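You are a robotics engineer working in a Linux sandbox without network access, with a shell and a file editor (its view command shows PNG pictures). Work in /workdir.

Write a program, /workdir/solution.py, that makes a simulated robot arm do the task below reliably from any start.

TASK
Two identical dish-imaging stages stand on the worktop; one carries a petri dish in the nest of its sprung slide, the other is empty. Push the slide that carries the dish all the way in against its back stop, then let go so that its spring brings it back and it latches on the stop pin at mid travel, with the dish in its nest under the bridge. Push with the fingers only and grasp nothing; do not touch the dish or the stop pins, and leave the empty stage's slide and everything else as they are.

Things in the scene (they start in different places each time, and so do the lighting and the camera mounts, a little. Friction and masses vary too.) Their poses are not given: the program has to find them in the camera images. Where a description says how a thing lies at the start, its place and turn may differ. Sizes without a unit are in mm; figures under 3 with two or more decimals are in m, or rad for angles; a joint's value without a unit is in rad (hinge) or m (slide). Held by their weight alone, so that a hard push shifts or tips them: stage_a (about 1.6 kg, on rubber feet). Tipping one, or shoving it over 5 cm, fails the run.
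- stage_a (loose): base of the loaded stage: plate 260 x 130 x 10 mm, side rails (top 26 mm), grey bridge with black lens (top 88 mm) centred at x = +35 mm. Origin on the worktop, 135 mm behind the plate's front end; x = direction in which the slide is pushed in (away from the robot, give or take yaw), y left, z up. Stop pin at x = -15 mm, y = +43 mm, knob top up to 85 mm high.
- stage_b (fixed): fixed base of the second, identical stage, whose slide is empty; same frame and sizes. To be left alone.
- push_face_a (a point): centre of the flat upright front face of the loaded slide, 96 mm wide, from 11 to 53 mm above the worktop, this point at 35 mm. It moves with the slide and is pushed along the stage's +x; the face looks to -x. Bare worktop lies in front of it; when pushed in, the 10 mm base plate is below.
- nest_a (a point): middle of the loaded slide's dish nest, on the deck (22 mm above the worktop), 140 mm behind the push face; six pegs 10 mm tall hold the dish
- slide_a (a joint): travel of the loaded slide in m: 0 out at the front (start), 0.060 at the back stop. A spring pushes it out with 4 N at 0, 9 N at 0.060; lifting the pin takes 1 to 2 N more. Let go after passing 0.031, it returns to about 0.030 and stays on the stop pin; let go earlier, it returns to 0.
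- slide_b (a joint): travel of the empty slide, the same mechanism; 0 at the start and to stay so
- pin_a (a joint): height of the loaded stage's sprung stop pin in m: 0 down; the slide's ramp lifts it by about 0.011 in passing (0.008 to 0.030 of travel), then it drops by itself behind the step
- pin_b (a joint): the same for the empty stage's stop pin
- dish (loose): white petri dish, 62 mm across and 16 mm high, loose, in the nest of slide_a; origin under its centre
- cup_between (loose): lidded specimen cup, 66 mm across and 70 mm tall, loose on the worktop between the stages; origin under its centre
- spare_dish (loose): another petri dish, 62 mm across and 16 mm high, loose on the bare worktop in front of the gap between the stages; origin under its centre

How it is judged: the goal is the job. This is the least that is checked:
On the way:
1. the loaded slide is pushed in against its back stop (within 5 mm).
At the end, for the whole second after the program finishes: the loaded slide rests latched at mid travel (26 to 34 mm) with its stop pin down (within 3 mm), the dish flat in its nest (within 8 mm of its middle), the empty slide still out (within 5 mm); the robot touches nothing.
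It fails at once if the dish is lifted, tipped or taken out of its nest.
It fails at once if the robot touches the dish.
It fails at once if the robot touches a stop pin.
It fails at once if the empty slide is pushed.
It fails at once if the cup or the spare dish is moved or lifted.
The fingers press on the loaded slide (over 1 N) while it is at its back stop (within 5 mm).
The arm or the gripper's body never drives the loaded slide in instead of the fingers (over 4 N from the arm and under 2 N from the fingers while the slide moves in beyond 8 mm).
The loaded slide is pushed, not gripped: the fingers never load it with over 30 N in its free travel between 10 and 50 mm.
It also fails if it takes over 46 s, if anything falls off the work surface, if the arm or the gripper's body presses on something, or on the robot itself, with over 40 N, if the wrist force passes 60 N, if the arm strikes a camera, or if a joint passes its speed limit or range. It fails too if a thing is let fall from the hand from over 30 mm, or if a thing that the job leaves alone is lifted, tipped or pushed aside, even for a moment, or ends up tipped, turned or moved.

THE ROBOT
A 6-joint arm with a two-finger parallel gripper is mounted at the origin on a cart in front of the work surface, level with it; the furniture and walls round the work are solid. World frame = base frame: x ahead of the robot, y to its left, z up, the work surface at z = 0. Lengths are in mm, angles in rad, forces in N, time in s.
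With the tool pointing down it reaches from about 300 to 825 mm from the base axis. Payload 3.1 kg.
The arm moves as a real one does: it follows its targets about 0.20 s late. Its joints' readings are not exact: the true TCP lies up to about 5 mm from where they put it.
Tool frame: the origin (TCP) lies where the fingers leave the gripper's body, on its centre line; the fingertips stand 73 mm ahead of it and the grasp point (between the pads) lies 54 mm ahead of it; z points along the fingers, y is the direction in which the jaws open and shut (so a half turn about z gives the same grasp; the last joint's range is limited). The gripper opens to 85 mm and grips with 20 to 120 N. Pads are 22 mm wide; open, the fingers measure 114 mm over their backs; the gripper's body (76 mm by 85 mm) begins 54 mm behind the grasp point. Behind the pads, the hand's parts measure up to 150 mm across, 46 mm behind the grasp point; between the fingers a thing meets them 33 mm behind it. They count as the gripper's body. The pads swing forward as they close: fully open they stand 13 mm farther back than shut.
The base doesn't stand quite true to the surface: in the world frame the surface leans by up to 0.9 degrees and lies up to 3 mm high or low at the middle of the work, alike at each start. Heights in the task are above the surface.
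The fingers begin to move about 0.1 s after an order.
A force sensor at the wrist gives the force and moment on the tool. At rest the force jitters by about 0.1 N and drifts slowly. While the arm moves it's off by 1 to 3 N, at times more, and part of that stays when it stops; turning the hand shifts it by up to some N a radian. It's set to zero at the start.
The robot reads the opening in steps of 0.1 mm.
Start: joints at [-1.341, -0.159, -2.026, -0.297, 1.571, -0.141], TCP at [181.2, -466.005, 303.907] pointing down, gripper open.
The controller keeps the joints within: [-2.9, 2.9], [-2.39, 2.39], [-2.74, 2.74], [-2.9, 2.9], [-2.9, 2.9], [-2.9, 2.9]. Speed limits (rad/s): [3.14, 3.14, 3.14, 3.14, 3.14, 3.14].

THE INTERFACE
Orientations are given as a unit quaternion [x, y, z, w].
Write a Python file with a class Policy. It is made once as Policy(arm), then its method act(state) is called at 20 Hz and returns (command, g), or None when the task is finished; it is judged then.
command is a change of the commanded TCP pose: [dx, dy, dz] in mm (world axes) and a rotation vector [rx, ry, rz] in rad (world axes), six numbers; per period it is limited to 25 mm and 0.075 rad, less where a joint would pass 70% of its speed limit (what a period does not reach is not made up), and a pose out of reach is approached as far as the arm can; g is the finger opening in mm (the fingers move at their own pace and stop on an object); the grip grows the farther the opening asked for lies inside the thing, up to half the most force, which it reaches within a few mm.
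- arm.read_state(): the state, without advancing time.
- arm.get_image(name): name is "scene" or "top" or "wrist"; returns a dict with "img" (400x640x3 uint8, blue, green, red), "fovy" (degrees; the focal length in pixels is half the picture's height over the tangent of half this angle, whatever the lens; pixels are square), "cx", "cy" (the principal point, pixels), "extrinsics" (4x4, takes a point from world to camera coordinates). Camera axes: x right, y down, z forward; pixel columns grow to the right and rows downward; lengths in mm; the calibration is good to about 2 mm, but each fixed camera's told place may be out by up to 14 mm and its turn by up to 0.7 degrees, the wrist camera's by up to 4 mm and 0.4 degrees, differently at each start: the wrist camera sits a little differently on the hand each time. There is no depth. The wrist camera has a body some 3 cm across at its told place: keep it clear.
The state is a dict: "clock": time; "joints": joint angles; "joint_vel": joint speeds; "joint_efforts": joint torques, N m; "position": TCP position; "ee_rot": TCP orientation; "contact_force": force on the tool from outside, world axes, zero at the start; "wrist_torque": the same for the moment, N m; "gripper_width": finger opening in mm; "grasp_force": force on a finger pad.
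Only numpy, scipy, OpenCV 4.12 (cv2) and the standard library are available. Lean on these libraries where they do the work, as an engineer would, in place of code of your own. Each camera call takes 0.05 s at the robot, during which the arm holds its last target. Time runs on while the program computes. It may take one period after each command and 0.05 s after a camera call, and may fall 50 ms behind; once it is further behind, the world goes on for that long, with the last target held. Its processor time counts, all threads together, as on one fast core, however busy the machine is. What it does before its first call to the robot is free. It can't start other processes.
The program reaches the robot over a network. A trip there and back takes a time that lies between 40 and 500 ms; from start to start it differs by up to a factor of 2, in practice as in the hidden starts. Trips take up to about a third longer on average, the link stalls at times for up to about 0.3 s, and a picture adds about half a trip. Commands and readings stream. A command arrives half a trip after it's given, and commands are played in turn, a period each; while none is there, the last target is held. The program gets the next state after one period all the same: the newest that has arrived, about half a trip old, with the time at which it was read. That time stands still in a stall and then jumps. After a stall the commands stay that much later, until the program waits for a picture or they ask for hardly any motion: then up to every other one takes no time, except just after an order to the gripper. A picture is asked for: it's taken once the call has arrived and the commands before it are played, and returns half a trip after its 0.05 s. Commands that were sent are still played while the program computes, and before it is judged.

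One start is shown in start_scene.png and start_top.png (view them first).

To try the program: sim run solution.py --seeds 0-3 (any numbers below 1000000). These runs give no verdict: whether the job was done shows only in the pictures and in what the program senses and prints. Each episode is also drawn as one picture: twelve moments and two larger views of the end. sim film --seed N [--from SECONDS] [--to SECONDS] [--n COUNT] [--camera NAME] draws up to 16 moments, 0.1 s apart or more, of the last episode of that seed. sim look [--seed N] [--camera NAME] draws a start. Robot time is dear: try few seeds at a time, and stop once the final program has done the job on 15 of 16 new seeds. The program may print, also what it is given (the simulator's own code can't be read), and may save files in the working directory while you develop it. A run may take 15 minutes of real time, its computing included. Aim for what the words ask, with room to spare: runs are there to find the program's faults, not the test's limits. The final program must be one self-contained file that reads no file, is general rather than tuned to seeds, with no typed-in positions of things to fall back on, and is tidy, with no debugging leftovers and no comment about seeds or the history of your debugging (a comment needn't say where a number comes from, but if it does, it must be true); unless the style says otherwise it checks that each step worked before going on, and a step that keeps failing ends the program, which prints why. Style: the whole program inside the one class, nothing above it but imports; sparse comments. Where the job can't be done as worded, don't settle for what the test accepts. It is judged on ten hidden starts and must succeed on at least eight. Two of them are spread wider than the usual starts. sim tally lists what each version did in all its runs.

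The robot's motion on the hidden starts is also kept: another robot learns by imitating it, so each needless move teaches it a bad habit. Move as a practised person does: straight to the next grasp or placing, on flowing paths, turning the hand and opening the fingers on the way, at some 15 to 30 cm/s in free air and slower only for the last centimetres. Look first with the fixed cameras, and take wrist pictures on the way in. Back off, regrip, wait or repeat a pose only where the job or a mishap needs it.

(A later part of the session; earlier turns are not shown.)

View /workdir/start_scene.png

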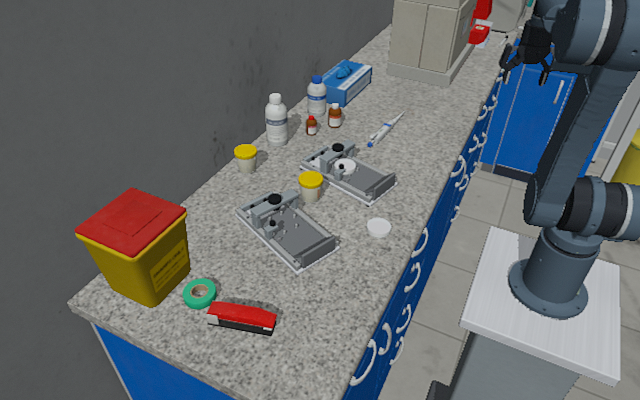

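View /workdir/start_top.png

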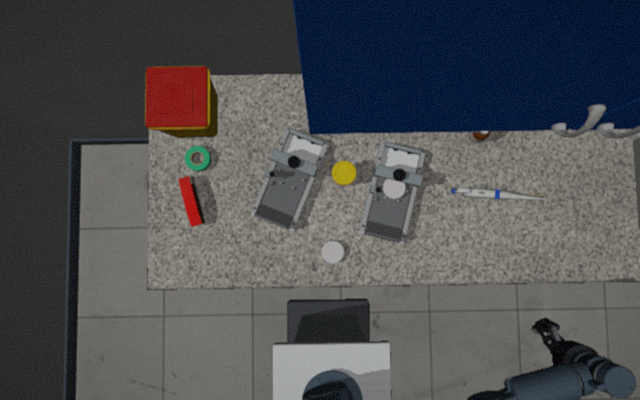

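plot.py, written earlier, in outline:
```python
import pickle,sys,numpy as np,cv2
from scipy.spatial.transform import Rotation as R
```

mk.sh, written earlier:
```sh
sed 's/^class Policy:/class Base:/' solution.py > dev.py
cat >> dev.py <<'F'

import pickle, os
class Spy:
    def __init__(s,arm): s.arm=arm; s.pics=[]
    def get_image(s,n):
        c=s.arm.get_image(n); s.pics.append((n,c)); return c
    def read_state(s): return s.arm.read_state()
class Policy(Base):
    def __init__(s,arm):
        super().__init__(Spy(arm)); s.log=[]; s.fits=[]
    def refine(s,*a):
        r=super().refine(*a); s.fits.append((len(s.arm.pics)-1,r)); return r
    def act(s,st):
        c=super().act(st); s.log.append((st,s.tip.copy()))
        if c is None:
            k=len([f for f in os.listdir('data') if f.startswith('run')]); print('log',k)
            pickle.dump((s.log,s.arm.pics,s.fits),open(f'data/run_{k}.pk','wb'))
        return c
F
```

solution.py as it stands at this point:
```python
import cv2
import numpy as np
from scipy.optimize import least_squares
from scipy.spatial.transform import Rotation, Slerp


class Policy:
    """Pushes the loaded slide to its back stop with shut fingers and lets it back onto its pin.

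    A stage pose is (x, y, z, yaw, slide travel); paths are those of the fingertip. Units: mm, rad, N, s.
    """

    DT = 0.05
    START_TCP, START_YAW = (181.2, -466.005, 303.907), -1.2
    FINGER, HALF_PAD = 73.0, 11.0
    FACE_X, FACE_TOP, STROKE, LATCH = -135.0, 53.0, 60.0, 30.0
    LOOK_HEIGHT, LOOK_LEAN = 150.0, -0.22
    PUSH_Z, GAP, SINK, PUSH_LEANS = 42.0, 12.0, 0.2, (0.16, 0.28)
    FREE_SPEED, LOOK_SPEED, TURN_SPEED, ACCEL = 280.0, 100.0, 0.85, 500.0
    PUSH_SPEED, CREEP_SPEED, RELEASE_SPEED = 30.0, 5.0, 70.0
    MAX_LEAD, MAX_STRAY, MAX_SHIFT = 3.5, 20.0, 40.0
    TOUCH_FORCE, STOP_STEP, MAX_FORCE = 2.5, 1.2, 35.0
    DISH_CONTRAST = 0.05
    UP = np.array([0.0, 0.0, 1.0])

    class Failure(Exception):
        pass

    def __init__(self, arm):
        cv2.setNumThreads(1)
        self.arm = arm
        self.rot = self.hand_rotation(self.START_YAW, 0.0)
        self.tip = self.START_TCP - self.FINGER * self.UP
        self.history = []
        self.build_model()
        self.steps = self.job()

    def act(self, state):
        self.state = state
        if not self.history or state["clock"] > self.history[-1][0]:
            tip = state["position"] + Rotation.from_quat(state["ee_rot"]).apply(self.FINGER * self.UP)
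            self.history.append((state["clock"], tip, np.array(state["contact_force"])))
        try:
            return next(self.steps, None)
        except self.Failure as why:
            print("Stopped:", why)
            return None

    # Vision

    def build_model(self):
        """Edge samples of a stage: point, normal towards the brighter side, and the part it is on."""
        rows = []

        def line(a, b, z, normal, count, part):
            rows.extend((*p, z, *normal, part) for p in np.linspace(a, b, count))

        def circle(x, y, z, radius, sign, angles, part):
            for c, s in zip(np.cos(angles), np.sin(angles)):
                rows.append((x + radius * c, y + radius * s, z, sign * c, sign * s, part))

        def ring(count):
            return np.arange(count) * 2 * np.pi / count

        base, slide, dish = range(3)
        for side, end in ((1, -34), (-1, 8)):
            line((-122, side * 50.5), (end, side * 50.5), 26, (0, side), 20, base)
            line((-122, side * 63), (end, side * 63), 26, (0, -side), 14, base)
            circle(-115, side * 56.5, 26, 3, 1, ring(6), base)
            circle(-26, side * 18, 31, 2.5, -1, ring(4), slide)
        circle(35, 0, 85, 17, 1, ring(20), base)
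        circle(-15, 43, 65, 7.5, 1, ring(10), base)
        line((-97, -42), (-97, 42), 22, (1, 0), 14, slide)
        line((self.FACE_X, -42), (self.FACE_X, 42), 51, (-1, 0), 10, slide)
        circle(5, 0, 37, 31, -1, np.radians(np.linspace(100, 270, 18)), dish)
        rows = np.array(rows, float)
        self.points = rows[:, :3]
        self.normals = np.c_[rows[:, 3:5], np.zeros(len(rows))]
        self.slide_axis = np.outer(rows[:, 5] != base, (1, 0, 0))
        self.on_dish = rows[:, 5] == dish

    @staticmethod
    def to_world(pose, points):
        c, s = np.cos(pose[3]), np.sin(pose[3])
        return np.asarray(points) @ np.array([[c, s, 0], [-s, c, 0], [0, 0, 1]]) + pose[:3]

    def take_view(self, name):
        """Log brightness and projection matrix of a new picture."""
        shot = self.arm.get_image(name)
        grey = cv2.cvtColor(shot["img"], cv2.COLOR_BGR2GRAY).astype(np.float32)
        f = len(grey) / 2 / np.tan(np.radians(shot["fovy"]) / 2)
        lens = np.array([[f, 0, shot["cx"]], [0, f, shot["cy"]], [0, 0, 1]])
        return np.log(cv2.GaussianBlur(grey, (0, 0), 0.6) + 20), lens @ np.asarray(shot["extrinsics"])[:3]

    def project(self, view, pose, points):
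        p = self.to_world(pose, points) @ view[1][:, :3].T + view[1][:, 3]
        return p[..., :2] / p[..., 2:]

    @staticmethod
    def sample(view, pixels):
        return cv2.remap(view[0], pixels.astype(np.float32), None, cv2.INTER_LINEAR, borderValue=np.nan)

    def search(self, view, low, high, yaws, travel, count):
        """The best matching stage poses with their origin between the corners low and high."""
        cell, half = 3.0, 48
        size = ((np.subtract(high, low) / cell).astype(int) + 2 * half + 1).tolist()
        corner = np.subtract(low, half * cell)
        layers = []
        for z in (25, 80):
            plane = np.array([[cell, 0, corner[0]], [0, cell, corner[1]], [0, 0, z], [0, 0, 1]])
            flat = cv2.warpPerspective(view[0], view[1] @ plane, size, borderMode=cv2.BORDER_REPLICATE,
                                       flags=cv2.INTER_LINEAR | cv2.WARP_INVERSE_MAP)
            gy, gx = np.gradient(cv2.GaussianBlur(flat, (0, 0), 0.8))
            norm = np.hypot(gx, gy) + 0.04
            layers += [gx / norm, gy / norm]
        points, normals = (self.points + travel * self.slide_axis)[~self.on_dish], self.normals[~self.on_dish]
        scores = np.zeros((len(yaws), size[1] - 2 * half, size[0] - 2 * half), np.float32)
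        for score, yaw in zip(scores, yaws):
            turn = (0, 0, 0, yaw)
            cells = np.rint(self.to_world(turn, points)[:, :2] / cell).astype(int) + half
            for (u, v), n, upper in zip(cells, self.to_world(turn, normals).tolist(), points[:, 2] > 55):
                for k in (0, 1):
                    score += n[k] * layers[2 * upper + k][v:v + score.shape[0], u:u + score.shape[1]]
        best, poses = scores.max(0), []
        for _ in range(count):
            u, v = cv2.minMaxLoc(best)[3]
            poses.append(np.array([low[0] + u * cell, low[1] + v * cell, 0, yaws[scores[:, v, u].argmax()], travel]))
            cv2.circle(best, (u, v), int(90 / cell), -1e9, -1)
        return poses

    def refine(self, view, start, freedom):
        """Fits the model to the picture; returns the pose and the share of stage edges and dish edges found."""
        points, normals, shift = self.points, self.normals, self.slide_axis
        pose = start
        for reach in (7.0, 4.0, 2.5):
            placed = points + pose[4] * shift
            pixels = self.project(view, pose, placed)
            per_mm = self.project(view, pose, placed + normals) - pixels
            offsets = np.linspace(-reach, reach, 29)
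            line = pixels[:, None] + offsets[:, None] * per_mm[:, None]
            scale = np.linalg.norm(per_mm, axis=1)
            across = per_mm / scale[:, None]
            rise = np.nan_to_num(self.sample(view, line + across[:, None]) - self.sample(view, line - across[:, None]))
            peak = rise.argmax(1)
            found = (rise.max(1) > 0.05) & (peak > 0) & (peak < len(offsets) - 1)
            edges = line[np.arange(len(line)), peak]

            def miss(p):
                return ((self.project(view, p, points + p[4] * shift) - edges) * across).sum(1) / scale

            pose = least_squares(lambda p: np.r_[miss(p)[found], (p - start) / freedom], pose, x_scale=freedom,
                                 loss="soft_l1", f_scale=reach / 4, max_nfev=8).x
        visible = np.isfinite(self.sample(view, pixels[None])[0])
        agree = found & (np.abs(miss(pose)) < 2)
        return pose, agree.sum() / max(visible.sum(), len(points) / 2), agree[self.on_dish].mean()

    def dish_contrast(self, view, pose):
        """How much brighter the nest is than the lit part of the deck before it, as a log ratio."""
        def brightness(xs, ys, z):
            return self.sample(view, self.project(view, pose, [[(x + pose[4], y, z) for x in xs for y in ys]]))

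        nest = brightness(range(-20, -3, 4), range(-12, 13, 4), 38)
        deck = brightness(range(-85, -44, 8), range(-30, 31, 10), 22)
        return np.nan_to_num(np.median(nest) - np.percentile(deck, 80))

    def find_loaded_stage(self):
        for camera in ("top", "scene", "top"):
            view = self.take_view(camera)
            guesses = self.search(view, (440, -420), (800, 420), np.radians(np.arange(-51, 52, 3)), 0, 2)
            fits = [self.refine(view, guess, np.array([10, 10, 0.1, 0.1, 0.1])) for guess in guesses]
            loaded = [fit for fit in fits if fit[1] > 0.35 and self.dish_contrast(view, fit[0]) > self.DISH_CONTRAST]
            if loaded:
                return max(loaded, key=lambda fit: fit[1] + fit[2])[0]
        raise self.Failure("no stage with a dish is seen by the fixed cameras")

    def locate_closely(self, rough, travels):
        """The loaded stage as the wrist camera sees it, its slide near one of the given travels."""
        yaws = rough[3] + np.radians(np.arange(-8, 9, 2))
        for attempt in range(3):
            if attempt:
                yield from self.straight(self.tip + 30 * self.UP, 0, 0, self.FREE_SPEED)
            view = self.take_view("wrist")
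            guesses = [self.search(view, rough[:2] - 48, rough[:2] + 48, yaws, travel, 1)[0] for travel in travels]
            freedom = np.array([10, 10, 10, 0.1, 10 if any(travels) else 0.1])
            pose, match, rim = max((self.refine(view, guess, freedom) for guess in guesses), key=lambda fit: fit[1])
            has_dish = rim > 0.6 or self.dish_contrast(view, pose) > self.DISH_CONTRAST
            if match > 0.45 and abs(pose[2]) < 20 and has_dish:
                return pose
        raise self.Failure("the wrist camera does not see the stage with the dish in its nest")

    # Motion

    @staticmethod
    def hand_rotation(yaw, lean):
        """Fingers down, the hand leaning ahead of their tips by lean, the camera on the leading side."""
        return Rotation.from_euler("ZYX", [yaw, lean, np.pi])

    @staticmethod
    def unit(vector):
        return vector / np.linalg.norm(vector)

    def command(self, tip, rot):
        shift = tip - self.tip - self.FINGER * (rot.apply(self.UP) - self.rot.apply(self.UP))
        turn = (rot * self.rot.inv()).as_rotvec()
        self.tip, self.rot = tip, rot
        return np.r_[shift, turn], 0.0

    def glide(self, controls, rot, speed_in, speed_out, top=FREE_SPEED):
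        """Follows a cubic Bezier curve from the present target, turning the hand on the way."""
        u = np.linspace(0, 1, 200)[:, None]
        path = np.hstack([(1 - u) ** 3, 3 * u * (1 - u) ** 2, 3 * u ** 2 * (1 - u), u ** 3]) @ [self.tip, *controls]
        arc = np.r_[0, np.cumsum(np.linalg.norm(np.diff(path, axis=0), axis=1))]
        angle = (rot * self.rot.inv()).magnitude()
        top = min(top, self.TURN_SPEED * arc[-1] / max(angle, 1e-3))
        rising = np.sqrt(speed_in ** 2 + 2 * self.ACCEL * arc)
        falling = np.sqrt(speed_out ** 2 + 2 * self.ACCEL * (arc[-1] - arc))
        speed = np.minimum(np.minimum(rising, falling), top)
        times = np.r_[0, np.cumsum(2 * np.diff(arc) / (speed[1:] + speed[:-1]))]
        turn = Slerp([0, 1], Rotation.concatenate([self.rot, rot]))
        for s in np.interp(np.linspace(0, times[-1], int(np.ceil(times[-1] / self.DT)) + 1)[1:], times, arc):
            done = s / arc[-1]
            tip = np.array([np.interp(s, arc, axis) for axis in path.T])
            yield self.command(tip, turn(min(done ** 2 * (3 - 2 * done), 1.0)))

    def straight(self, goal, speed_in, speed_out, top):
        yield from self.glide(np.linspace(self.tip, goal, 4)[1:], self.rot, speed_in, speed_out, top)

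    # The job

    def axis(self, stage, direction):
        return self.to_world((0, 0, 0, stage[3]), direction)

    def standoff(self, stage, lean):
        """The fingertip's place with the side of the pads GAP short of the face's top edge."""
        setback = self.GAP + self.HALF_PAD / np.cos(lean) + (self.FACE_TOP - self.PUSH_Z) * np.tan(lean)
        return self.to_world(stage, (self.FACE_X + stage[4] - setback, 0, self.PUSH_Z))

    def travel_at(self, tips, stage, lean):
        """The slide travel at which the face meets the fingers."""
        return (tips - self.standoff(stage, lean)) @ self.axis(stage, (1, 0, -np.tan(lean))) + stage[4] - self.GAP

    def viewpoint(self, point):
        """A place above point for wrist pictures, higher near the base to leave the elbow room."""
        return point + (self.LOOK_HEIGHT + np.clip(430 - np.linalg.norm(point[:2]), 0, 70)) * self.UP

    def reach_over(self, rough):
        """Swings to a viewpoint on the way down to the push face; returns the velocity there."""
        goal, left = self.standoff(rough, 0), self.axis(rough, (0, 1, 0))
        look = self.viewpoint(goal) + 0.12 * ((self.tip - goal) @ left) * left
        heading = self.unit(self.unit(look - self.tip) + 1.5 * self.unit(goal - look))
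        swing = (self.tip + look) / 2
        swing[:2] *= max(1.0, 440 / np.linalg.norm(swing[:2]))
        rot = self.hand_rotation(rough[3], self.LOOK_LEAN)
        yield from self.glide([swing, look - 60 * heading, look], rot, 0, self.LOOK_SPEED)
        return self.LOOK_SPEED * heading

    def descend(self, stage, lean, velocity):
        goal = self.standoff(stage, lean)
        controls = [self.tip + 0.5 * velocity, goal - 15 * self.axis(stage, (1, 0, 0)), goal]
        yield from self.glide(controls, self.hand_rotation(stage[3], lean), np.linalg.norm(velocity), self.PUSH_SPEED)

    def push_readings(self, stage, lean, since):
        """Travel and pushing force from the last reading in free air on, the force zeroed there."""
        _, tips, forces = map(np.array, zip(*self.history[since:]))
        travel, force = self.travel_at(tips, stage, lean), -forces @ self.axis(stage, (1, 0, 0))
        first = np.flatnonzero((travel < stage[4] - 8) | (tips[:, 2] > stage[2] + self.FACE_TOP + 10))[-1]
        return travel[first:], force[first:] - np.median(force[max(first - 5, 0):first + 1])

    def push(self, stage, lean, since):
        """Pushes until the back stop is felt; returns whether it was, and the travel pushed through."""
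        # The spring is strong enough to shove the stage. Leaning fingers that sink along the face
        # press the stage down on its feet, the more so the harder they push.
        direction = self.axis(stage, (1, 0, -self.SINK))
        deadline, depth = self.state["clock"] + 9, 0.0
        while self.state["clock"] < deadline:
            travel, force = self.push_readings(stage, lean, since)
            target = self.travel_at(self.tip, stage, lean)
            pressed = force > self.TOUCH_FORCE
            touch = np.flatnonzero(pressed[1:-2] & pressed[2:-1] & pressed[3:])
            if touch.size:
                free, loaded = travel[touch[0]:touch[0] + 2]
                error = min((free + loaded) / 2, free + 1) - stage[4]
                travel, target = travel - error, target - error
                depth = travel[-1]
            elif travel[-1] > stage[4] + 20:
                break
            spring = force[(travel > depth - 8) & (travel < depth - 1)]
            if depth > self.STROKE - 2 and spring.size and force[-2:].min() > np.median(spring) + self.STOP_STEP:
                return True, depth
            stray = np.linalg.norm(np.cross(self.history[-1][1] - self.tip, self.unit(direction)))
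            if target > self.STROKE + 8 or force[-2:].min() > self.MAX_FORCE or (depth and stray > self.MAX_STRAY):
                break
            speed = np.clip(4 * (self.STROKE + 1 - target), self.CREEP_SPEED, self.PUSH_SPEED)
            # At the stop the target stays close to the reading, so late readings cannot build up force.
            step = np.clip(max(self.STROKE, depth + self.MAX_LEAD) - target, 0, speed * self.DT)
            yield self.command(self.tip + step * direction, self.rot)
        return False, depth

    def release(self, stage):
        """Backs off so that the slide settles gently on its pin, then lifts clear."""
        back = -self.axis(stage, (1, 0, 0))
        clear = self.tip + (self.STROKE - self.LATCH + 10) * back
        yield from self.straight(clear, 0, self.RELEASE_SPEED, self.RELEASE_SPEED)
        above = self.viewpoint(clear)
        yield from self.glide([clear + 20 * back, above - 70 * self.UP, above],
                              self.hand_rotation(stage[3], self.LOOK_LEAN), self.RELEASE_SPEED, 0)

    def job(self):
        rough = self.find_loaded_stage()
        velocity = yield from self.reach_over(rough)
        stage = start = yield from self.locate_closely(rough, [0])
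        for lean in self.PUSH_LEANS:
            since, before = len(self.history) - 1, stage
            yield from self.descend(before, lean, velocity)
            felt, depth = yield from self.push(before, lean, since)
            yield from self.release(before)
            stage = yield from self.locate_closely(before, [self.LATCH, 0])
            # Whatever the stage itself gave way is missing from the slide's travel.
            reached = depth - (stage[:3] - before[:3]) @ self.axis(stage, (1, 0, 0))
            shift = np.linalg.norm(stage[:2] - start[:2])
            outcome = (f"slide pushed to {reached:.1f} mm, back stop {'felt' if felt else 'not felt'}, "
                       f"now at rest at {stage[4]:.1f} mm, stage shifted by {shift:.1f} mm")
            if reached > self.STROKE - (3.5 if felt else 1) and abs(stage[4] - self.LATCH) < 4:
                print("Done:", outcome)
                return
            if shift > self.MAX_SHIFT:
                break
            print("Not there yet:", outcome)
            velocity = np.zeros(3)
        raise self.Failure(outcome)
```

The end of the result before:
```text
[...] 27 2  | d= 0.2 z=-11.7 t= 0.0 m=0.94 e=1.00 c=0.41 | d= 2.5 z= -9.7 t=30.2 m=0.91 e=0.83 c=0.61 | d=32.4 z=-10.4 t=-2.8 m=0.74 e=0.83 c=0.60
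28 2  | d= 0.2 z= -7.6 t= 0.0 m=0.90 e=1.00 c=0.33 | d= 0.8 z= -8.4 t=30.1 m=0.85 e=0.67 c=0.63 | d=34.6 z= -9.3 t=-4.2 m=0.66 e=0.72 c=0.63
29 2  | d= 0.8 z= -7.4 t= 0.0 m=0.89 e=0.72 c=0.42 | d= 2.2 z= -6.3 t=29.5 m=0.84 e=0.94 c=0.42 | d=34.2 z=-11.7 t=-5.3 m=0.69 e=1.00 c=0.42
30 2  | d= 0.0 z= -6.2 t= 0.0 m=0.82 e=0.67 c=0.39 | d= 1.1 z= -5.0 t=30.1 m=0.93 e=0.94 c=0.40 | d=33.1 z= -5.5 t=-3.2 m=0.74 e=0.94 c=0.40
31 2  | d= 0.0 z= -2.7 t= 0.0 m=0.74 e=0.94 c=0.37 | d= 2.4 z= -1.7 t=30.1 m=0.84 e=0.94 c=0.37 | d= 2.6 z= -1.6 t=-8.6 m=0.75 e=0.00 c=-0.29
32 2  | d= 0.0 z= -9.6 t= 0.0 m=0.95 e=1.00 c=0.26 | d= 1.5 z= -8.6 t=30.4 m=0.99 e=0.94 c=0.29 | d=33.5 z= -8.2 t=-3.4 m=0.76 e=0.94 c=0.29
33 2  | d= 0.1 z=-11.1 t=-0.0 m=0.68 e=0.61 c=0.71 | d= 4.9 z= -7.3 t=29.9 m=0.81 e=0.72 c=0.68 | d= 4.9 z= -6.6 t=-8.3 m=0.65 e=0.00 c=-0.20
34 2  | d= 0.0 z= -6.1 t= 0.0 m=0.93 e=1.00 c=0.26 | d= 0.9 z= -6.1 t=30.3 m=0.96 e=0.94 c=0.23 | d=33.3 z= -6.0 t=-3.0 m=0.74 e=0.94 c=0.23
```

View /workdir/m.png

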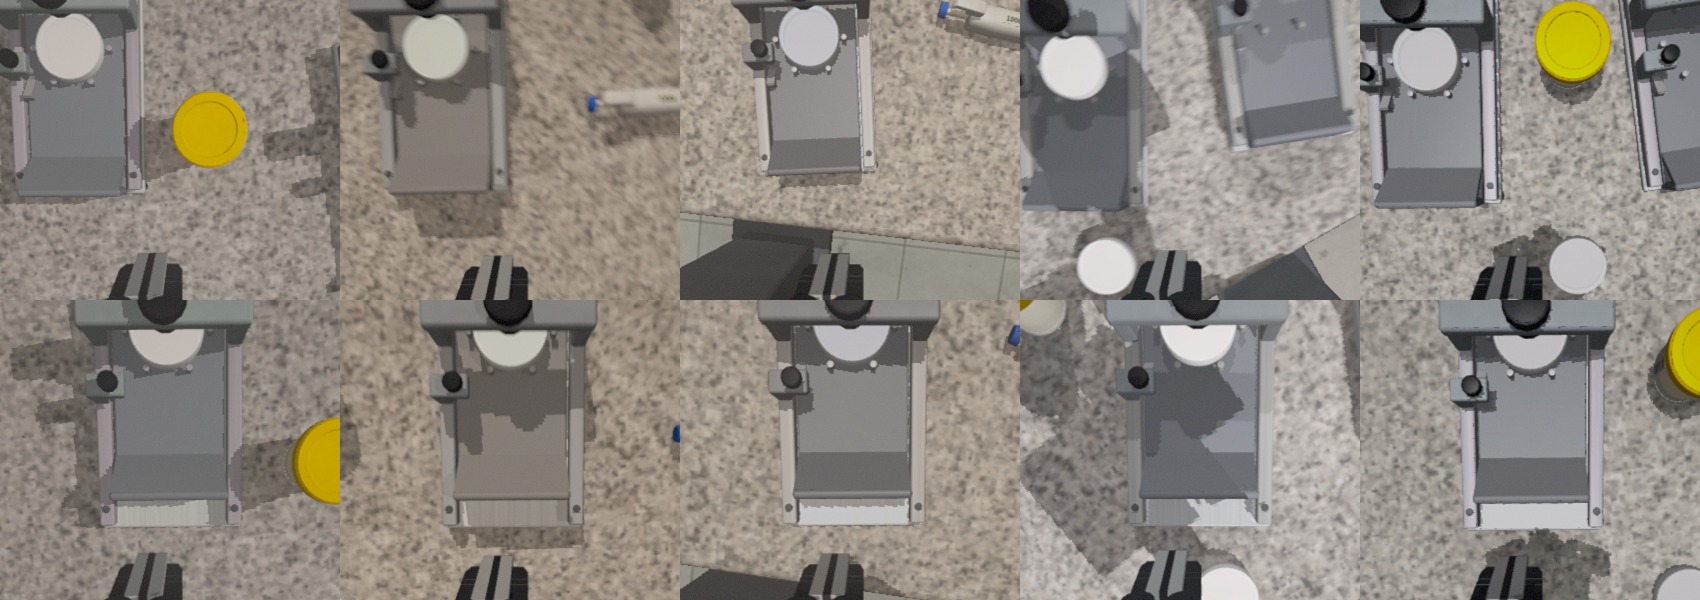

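```bash
cd /workdir; python3 plot.py 30 31 32 33 34; sim run solution.py --seeds 3000-3007 | grep -v -e printed -e drawn
```

View /workdir/m.png

```text
seed 3000: ran (9.08 s, 0.1 s of it while the program computed)
  peaks (forces smoothed over 0.04 s; joint_speed as a share of its limit): {'wrist_N': 19.61, 'joint_speed': 0.26}
    Done: slide pushed to 61.2 mm, back stop felt, now at rest at 30.4 mm, stage shifted by 1.5 mm
seed 3001: ran (11.21 s, 0.11 s of it while the program computed)
  peaks (forces smoothed over 0.04 s; joint_speed as a share of its limit): {'wrist_N': 25.47, 'joint_speed': 0.28}
    Done: slide pushed to 62.8 mm, back stop felt, now at rest at 30.1 mm, stage shifted by 2.0 mm
seed 3002: ran (10.12 s, 0.1 s of it while the program computed)
  peaks (forces smoothed over 0.04 s; joint_speed as a share of its limit): {'wrist_N': 19.55, 'joint_speed': 0.28}
    Done: slide pushed to 61.2 mm, back stop felt, now at rest at 30.3 mm, stage shifted by 2.2 mm
seed 3003: ran (9.84 s, 0.1 s of it while the program computed)
  peaks (forces smoothed over 0.04 s; joint_speed as a share of its limit): {'wrist_N': 21.31, 'joint_speed': 0.23}
    Done: slide pushed to 59.7 mm, back stop felt, now at rest at 30.3 mm, stage shifted by 1.2 mm
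seed 3004: ran (9.95 s, 0.09 s of it while the program computed)
  peaks (forces smoothed over 0.04 s; joint_speed as a share of its limit): {'wrist_N': 17.95, 'joint_speed': 0.23}
    Done: slide pushed to 60.3 mm, back stop felt, now at rest at 30.2 mm, stage shifted by 2.7 mm
seed 3005: ran (9.9 s, 0.1 s of it while the program computed)
  peaks (forces smoothed over 0.04 s; joint_speed as a share of its limit): {'wrist_N': 25.8, 'joint_speed': 0.25}
    Done: slide pushed to 62.1 mm, back stop felt, now at rest at 30.1 mm, stage shifted by 2.4 mm
seed 3006: ran (9.47 s, 0.09 s of it while the program computed)
  peaks (forces smoothed over 0.04 s; joint_speed as a share of its limit): {'wrist_N': 27.2, 'joint_speed': 0.23}
    Done: slide pushed to 61.1 mm, back stop felt, now at rest at 30.2 mm, stage shifted by 1.7 mm
seed 3007: ran (9.57 s, 0.1 s of it while the program computed)
  peaks (forces smoothed over 0.04 s; joint_speed as a share of its limit): {'wrist_N': 30.54, 'joint_speed': 0.27}
    Done: slide pushed to 61.5 mm, back stop felt, now at rest at 30.3 mm, stage shifted by 2.6 mm
8 run
```

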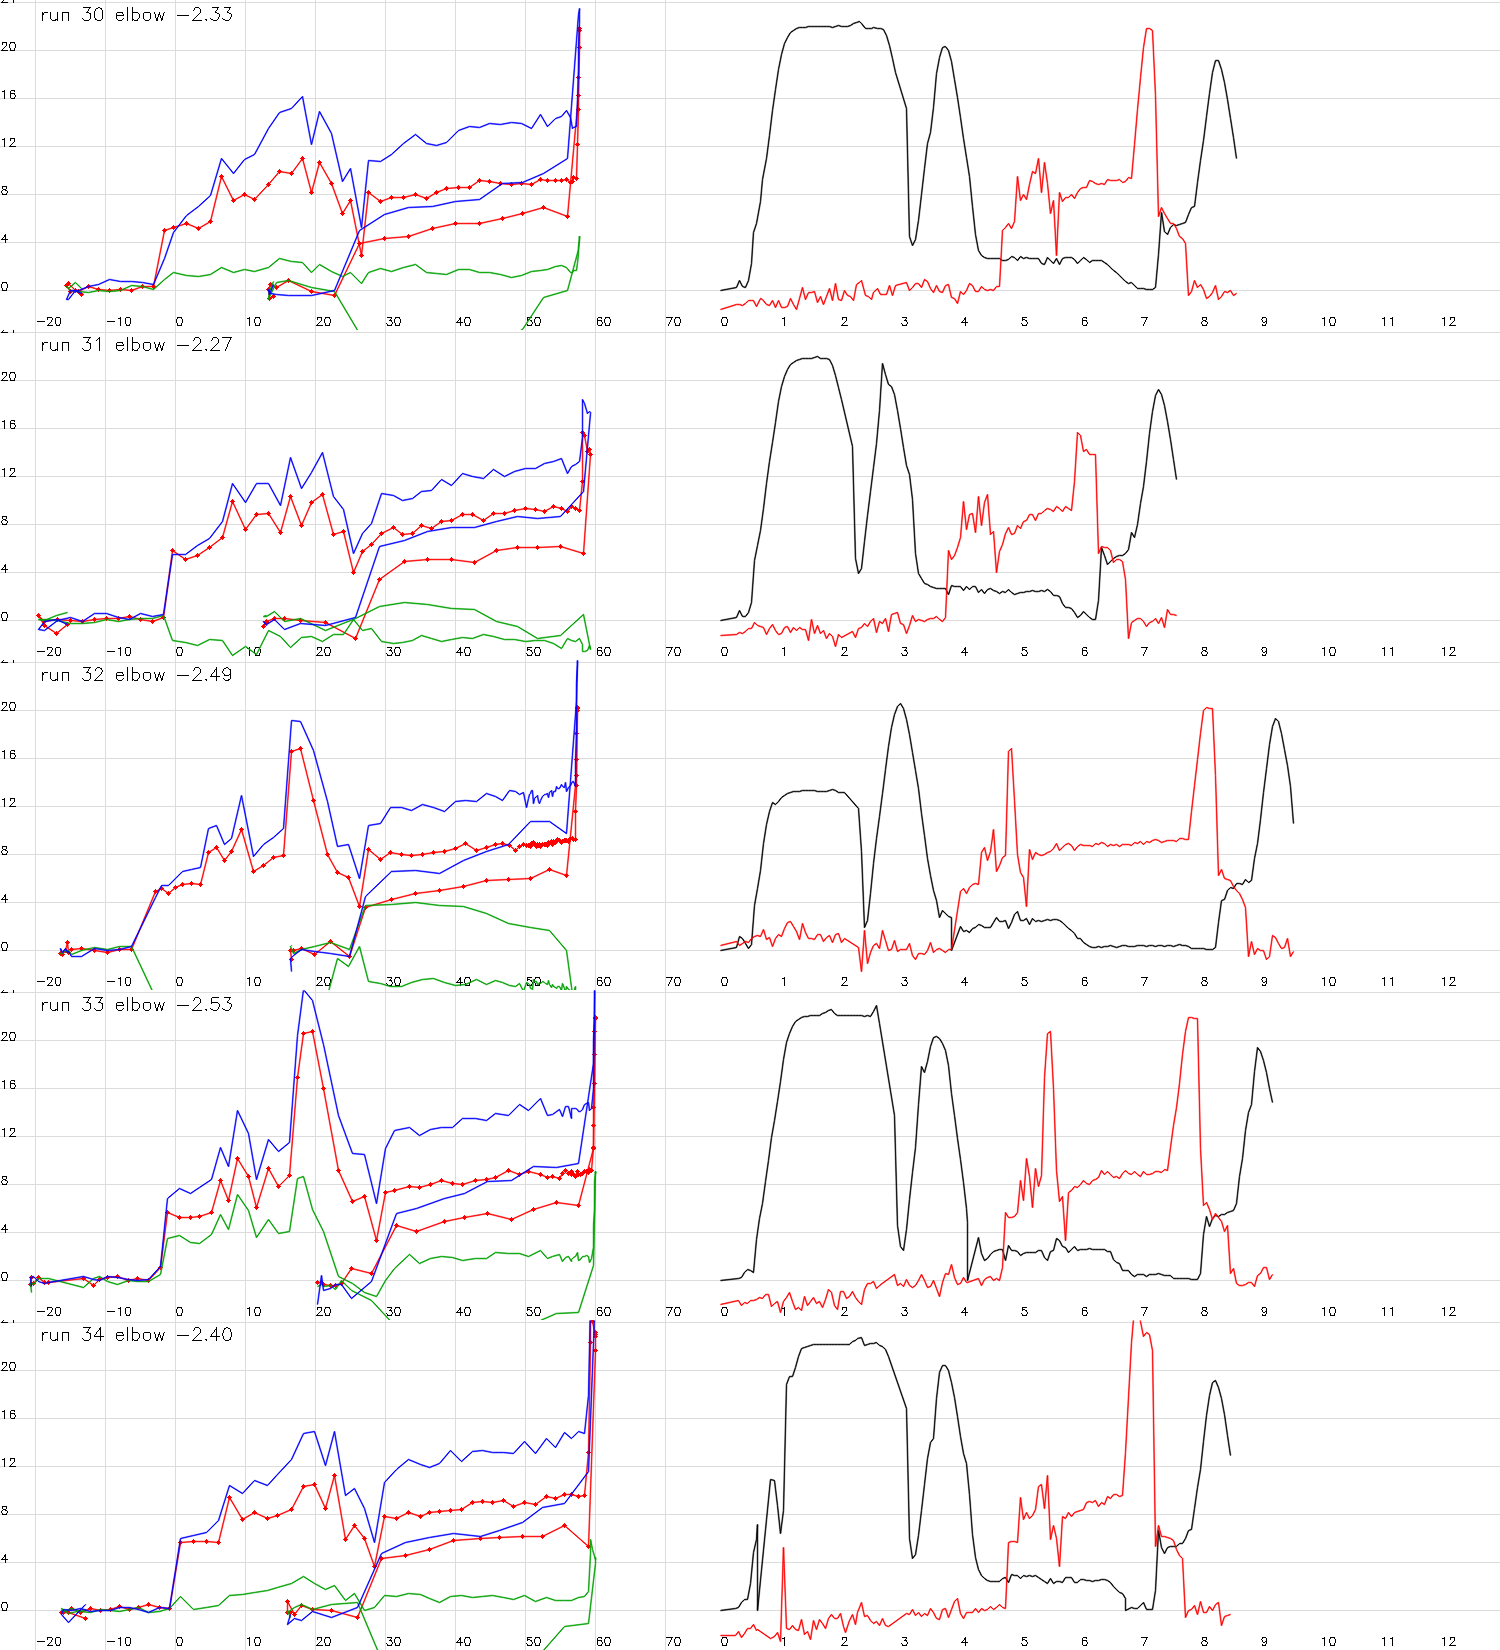

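```bash
cd /workdir; cp dev.py dev2.py; cat >> dev2.py <<'E'
    def job(s):
        rough=s.find_loaded_stage(); v=yield from s.reach_over(rough); st=yield from s.locate_closely(rough,[0]); lean=.16
        yield from s.descend(st,lean,v)
        d=s.axis(st,(1,0,-s.SINK)); ah=s.axis(st,(1,0,0)); home=s.tip.copy(); off=0
        for sp in (30,10,18,30,10,18,30,10,18):
            i0=len(s.history)
            while (x:=s.travel_at(s.tip,st,lean)-off)<27:
                yield s.command(s.tip+(sp if x>11 else 30)*s.DT*d,s.rot)
            for i in range(4): yield s.command(s.tip,s.rot)
            yield from s.straight(s.tip-38*ah,0,0,100)
            yield from s.straight(home+off*ah,0,0,100)
            for i in range(4): yield s.command(s.tip,s.rot)
            _,T,F=map(np.array,zip(*s.history[i0:])); F=F-np.median(F[2:7],0); tr=s.travel_at(T,st,lean); fx=-F@ah; n=np.linalg.norm(F,axis=1)
            c=tr[np.argmax(fx>3)]; print(f'speed {sp} contact {c:.1f} max travel {tr.max()-c:.1f} peak fx {fx.max():.1f} total {n.max():.1f} at {tr[n.argmax()]-c:.1f}'); off=c-1
E
sim run dev2.py --seeds 2022,2003 | grep -v drawn
```

```text
seed 2022: ran (32.27 s, 0.11 s of it while the program computed)
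  peaks (forces smoothed over 0.04 s; joint_speed as a share of its limit): {'wrist_N': 32.74, 'joint_speed': 0.3}
  printed:
    speed 30 contact 1.3 max travel 24.0 peak fx 20.8 total 33.1 at 19.9
    speed 10 contact 4.0 max travel 21.5 peak fx 15.7 total 26.1 at 19.2
    speed 18 contact 2.9 max travel 25.3 peak fx 21.5 total 35.4 at 20.6
    speed 30 contact 5.4 max travel 22.3 peak fx 11.0 total 19.3 at 17.9
    speed 10 contact 4.4 max travel 25.4 peak fx 20.5 total 32.8 at 20.2
    speed 18 contact 5.0 max travel 23.3 peak fx 9.7 total 17.6 at 20.0
    speed 30 contact 5.7 max travel 23.9 peak fx 9.9 total 17.8 at 10.5
    speed 10 contact 5.0 max travel 25.0 peak fx 13.0 total 22.3 at 20.3
    speed 18 contact 5.4 max travel 24.2 peak fx 10.7 total 19.1 at 16.0
    log 36
seed 2003: ran (31.88 s, 0.1 s of it while the program computed)
  peaks (forces smoothed over 0.04 s; joint_speed as a share of its limit): {'wrist_N': 27.45, 'joint_speed': 0.3}
  printed:
    speed 30 contact -0.4 max travel 24.8 peak fx 16.5 total 26.8 at 19.9
    speed 10 contact 0.8 max travel 21.7 peak fx 16.8 total 28.0 at 20.3
    speed 18 contact 0.8 max travel 23.4 peak fx 17.7 total 28.3 at 20.4
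    speed 30 contact 1.6 max travel 23.3 peak fx 20.2 total 32.7 at 20.2
    speed 10 contact 2.9 max travel 22.5 peak fx 11.0 total 17.5 at 16.0
    speed 18 contact 2.7 max travel 23.5 peak fx 9.7 total 16.6 at 23.0
    speed 30 contact 2.7 max travel 24.2 peak fx 11.5 total 21.4 at 18.9
    speed 10 contact 2.7 max travel 23.0 peak fx 12.9 total 22.5 at 20.5
    speed 18 contact 2.7 max travel 22.7 peak fx 18.8 total 30.6 at 20.3
    log 35
2 run
```

```bash
cd /workdir; cp dev.py dev2.py; cat >> dev2.py <<'E'
    def job(s):
        rough=s.find_loaded_stage(); v=yield from s.reach_over(rough); st=yield from s.locate_closely(rough,[0]); lean=.16
        yield from s.descend(st,lean,v)
        ah=s.axis(st,(1,0,0)); home=s.tip.copy(); off=0
        for sl in (0,.08)*5:
            i0=len(s.history)
            while (x:=s.travel_at(s.tip,st,lean)-off)<27:
                yield s.command(s.tip+30*s.DT*s.axis(st,(1,0,sl if x>14 else -.2)),s.rot)
            for i in range(3): yield s.command(s.tip,s.rot)
            yield from s.straight(s.tip-38*ah,0,0,100)
            yield from s.straight(home+off*ah,0,0,100)
            for i in range(4): yield s.command(s.tip,s.rot)
            _,T,F=map(np.array,zip(*s.history[i0:])); F=F-np.median(F[2:7],0); tr=s.travel_at(T,st,lean); fx=-F@ah; n=np.linalg.norm(F,axis=1)
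            c=tr[np.argmax(fx>3)]; i=n.argmax(); j=np.argmax(tr>c+22); print(f'rise {sl} contact {c:.1f} max travel {tr.max()-c:.1f} peak fx {fx[i]:.1f} fz {F[i,2]:.1f} total {n.max():.1f} at {tr[i]-c:.1f}; at 22: {fx[j]:.1f} {F[j,2]:.1f}'); off=c-1
            if c>25: break
E
sim run dev2.py --seeds 2022,2003,101 | grep -v drawn
```

```text
seed 2022: ran (30.22 s, 0.11 s of it while the program computed)
  peaks (forces smoothed over 0.04 s; joint_speed as a share of its limit): {'wrist_N': 25.22, 'joint_speed': 0.3}
  printed:
    rise 0 contact 1.3 max travel 23.5 peak fx 13.8 fz 13.1 total 20.7 at 19.3; at 22: 8.5 7.5
    rise 0.08 contact 2.4 max travel 21.7 peak fx 16.7 fz 15.7 total 24.6 at 19.8; at 22: 0.1 0.2
    rise 0 contact 2.8 max travel 24.2 peak fx 11.2 fz 14.3 total 19.7 at 16.0; at 22: 8.7 10.3
    rise 0.08 contact 3.8 max travel 22.2 peak fx 11.2 fz 12.1 total 17.7 at 17.1; at 22: 6.2 6.5
    rise 0 contact 2.5 max travel 25.5 peak fx 18.0 fz 19.2 total 27.6 at 20.8; at 22: 14.7 14.5
    rise 0.08 contact 3.5 max travel 21.7 peak fx 15.0 fz 14.4 total 22.0 at 20.1; at 22: 0.1 0.1
    rise 0 contact 4.1 max travel 24.1 peak fx 11.5 fz 12.6 total 18.4 at 19.9; at 22: 9.8 9.9
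    rise 0.08 contact 4.5 max travel 22.7 peak fx 11.7 fz 12.1 total 18.4 at 20.0; at 22: 8.3 8.6
    rise 0 contact 5.4 max travel 22.8 peak fx 10.9 fz 14.1 total 19.3 at 13.2; at 22: 7.1 8.7
    rise 0.08 contact 4.1 max travel 25.5 peak fx 10.1 fz 12.8 total 17.8 at 14.7; at 22: 10.3 9.6
    log 38
seed 2003: ran (29.48 s, 0.1 s of it while the program computed)
  peaks (forces smoothed over 0.04 s; joint_speed as a share of its limit): {'wrist_N': 16.15, 'joint_speed': 0.3}
  printed:
    rise 0 contact -0.4 max travel 23.7 peak fx 9.7 fz 11.4 total 16.8 at 12.7; at 22: 9.0 6.0
    rise 0.08 contact 0.3 max travel 21.5 peak fx 12.1 fz 7.7 total 14.9 at 19.9; at 22: -0.2 -0.1
    rise 0 contact 2.3 max travel 21.5 peak fx 10.2 fz 9.4 total 15.3 at 20.3; at 22: -0.0 -0.2
    rise 0.08 contact 2.4 max travel 22.8 peak fx 11.4 fz 8.6 total 15.6 at 19.5; at 22: 8.7 5.2
    rise 0 contact 2.3 max travel 24.0 peak fx 8.9 fz 11.3 total 15.4 at 8.2; at 22: 8.9 9.4
    rise 0.08 contact 2.2 max travel 22.9 peak fx 9.8 fz 12.1 total 16.6 at 8.2; at 22: 8.6 5.4
    rise 0 contact 2.3 max travel 23.9 peak fx 9.9 fz 12.8 total 17.5 at 9.5; at 22: 8.2 8.8
    rise 0.08 contact 2.3 max travel 22.7 peak fx 11.3 fz 9.5 total 16.2 at 15.4; at 22: 10.0 4.9
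    rise 0 contact 2.9 max travel 23.5 peak fx 10.3 fz 10.5 total 16.3 at 22.2; at 22: 10.3 10.5
    rise 0.08 contact 2.8 max travel 22.0 peak fx 9.2 fz 12.1 total 16.0 at 8.4; at 22: 0.0 -0.1
    log 37
seed 101: ran (30.0 s, 0.09 s of it while the program computed)
  peaks (forces smoothed over 0.04 s; joint_speed as a share of its limit): {'wrist_N': 14.64, 'joint_speed': 0.22}
  printed:
    rise 0 contact 4.5 max travel 22.2 peak fx 9.3 fz 9.9 total 14.3 at 11.8; at 22: 5.7 6.2
    rise 0.08 contact 2.6 max travel 25.4 peak fx 10.8 fz 10.4 total 15.4 at 19.3; at 22: 9.3 7.2
    rise 0 contact 7.7 max travel 20.1 peak fx 10.9 fz 9.9 total 15.2 at 20.0; at 22: -0.1 -0.2
    rise 0.08 contact 7.6 max travel 23.8 peak fx 9.4 fz 11.0 total 15.2 at 8.9; at 22: 7.1 6.6
    rise 0 contact 9.3 max travel 23.2 peak fx 9.7 fz 10.8 total 15.4 at 7.7; at 22: 8.2 8.4
    rise 0.08 contact 9.2 max travel 23.7 peak fx 10.5 fz 7.8 total 13.3 at 23.6; at 22: 8.4 6.5
    rise 0 contact 11.0 max travel 22.7 peak fx 10.5 fz 8.8 total 13.9 at 22.5; at 22: 8.2 7.9
    rise 0.08 contact 14.0 max travel 20.8 peak fx 9.2 fz 10.0 total 14.4 at 7.5; at 22: 0.0 -0.0
    rise 0 contact 14.2 max travel 24.9 peak fx 10.2 fz 11.8 total 16.2 at 15.1; at 22: 10.0 10.5
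    rise 0.08 contact 14.1 max travel 23.7 peak fx 9.8 fz 8.5 total 13.2 at 20.3; at 22: 8.5 6.5
    log 39
3 run
```

```bash
cd /workdir; python3 - <<'E'
s=open('solution.py').read()
s=s.replace('''(0.16, 0.28)
''','''(0.16, 0.28)
    SNAG_TRAVEL, SNAG_RISE = (14.0, 26.0), 0.07
''')
s=s.replace('''        # The spring is strong enough to shove the stage. Leaning fingers that sink along the face
        # press the stage down on its feet, the more so the harder they push.
        direction = self.axis(stage, (1, 0, -self.SINK))
''','')
s=s.replace('''            stray = np''','''            # The spring is strong enough to shove the stage, so the fingers sink along the face and press it
            # onto its feet. They ease off where the pin can snag on the ramp, to keep that force peak low.
            snag = self.SNAG_TRAVEL[0] < target < self.SNAG_TRAVEL[1]
            direction = self.axis(stage, (1, 0, self.SNAG_RISE if snag else -self.SINK))
            stray = np''')
s=s.replace("self.STROKE + 8 or","self.STROKE + 12 or")
open('solution.py','w').write(s)
E
sh mk.sh; sim run dev.py --seeds 101,2022,2003,3 | grep -v -e drawn -e printed; python3 plot.py 40 41 42 43
```

View /workdir/m.png

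```text
seed 101: ran (11.12 s, 0.09 s of it while the program computed)
  peaks (forces smoothed over 0.04 s; joint_speed as a share of its limit): {'wrist_N': 18.78, 'joint_speed': 0.22}
    Done: slide pushed to 61.7 mm, back stop felt, now at rest at 30.0 mm, stage shifted by 6.2 mm
    log 41
seed 2022: ran (10.37 s, 0.11 s of it while the program computed)
  peaks (forces smoothed over 0.04 s; joint_speed as a share of its limit): {'wrist_N': 34.47, 'joint_speed': 0.3}
    Done: slide pushed to 59.2 mm, back stop felt, now at rest at 29.8 mm, stage shifted by 4.3 mm
    log 40
seed 2003: ran (11.38 s, 0.1 s of it while the program computed)
  peaks (forces smoothed over 0.04 s; joint_speed as a share of its limit): {'wrist_N': 32.33, 'joint_speed': 0.3}
    Done: slide pushed to 64.4 mm, back stop felt, now at rest at 30.4 mm, stage shifted by 4.3 mm
    log 42
seed 3: ran (11.1 s, 0.1 s of it while the program computed)
  peaks (forces smoothed over 0.04 s; joint_speed as a share of its limit): {'wrist_N': 23.49, 'joint_speed': 0.26}
    Done: slide pushed to 61.1 mm, back stop felt, now at rest at 30.0 mm, stage shifted by 7.9 mm
    log 43
4 run
```

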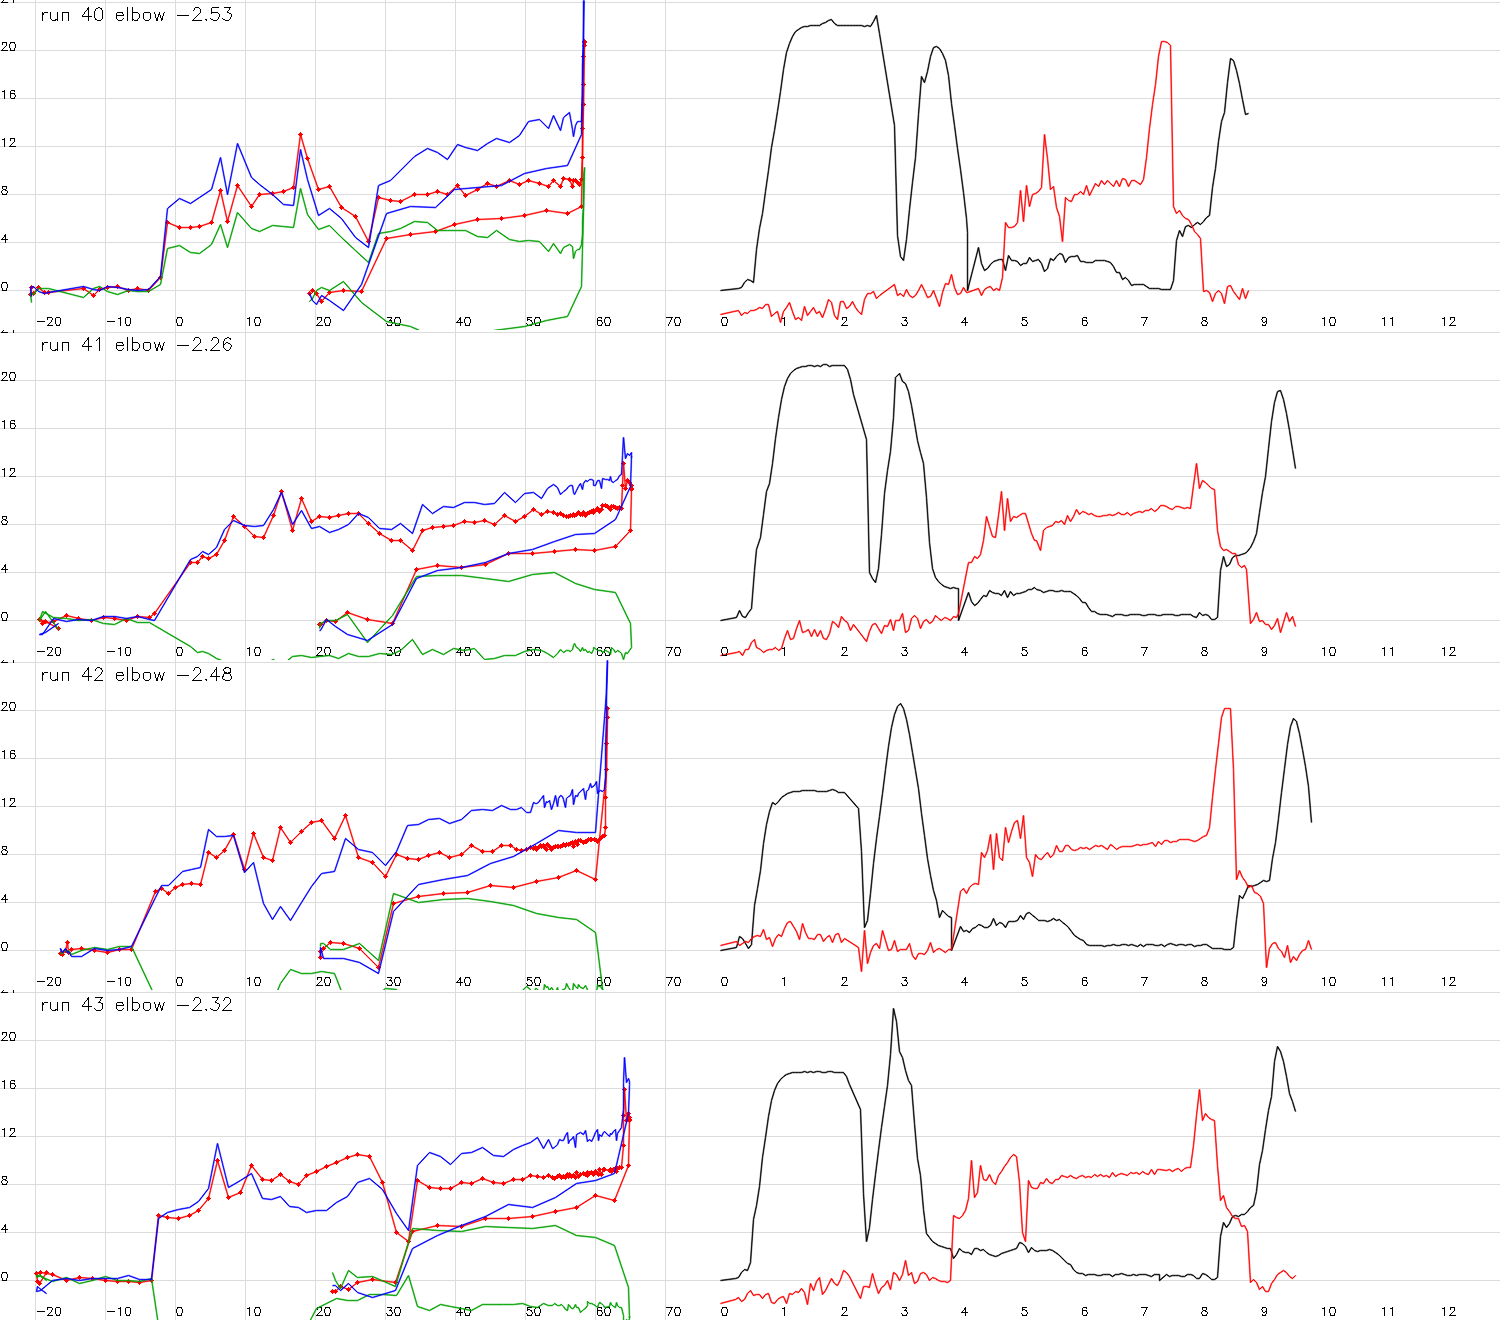

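```bash
cd /workdir; sed -i 's/(14.0, 26.0), 0.07/(15.0, 25.0), 0.04/; s/self.STROKE + 12 or/self.STROKE + 16 or/' solution.py; sh mk.sh; sim run dev.py --seeds 4000-4007 | grep -v -e drawn -e printed -e log; cat > pk.py <<'E'
import sys,numpy as np
from plot import load
for k in range(int(sys.argv[1]),int(sys.argv[2])):
    t,tip,cmd,F,log,tw=load(k); low=tip[:,2]<55; end=np.where(low,tip[:,0],-99).argmax(); f0=np.median(F[:end][low[:end]&(tip[:end,0]<-10)],0)
    n=np.linalg.norm(F-f0,axis=1); fx=f0[0]-F[:,0]; free=low&(tip[:,0]>0)&(tip[:,0]<48)
    print(k,f'free-travel total {n[free].max():.1f}  stop fx {fx[low&(tip[:,0]>48)].max():.1f} min tip z {tip[:,2].min():.1f} elbow {min(s["joints"][2] for s,_ in log):.2f}')
E
python3 pk.py 44 52
```

```text
seed 4000: ran (13.46 s, 0.1 s of it while the program computed)
  peaks (forces smoothed over 0.04 s; joint_speed as a share of its limit): {'wrist_N': 23.56, 'joint_speed': 0.26}
    Done: slide pushed to 62.8 mm, back stop felt, now at rest at 30.3 mm, stage shifted by 5.4 mm
seed 4001: ran (9.26 s, 0.11 s of it while the program computed)
  peaks (forces smoothed over 0.04 s; joint_speed as a share of its limit): {'wrist_N': 30.58, 'joint_speed': 0.21}
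    Done: slide pushed to 60.9 mm, back stop felt, now at rest at 30.0 mm, stage shifted by 1.2 mm
seed 4002: ran (9.46 s, 0.11 s of it while the program computed)
  peaks (forces smoothed over 0.04 s; joint_speed as a share of its limit): {'wrist_N': 24.46, 'joint_speed': 0.24}
    Done: slide pushed to 60.9 mm, back stop felt, now at rest at 30.0 mm, stage shifted by 1.8 mm
seed 4003: ran (9.74 s, 0.11 s of it while the program computed)
  peaks (forces smoothed over 0.04 s; joint_speed as a share of its limit): {'wrist_N': 22.67, 'joint_speed': 0.3}
    Done: slide pushed to 61.0 mm, back stop felt, now at rest at 29.9 mm, stage shifted by 0.7 mm
seed 4004: ran (10.57 s, 0.09 s of it while the program computed)
  peaks (forces smoothed over 0.04 s; joint_speed as a share of its limit): {'wrist_N': 32.14, 'joint_speed': 0.26}
    Done: slide pushed to 62.4 mm, back stop felt, now at rest at 30.1 mm, stage shifted by 1.9 mm
seed 4005: ran (9.86 s, 0.12 s of it while the program computed)
  peaks (forces smoothed over 0.04 s; joint_speed as a share of its limit): {'wrist_N': 31.92, 'joint_speed': 0.28}
    Done: slide pushed to 61.9 mm, back stop felt, now at rest at 30.4 mm, stage shifted by 1.7 mm
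seed 4006: ran (8.82 s, 0.1 s of it while the program computed)
  peaks (forces smoothed over 0.04 s; joint_speed as a share of its limit): {'wrist_N': 34.06, 'joint_speed': 0.25}
    Done: slide pushed to 60.9 mm, back stop felt, now at rest at 30.3 mm, stage shifted by 1.0 mm
seed 4007: ran (9.22 s, 0.1 s of it while the program computed)
  peaks (forces smoothed over 0.04 s; joint_speed as a share of its limit): {'wrist_N': 40.43, 'joint_speed': 0.29}
    Done: slide pushed to 62.4 mm, back stop felt, now at rest at 30.0 mm, stage shifted by 1.3 mm
8 run
44 free-travel total 15.5  stop fx 15.2 min tip z 29.5 elbow -2.54
45 free-travel total 17.1  stop fx 20.9 min tip z 30.5 elbow -2.40
46 free-travel total 15.7  stop fx 17.1 min tip z 30.1 elbow -2.46
47 free-travel total 15.6  stop fx 14.8 min tip z 29.1 elbow -2.22
48 free-travel total 21.8  stop fx 22.7 min tip z 30.9 elbow -2.48
49 free-travel total 26.1  stop fx 20.9 min tip z 30.4 elbow -2.50
50 free-travel total 24.4  stop fx 22.2 min tip z 30.3 elbow -2.55
51 free-travel total 16.7  stop fx 26.9 min tip z 31.2 elbow -2.53
```

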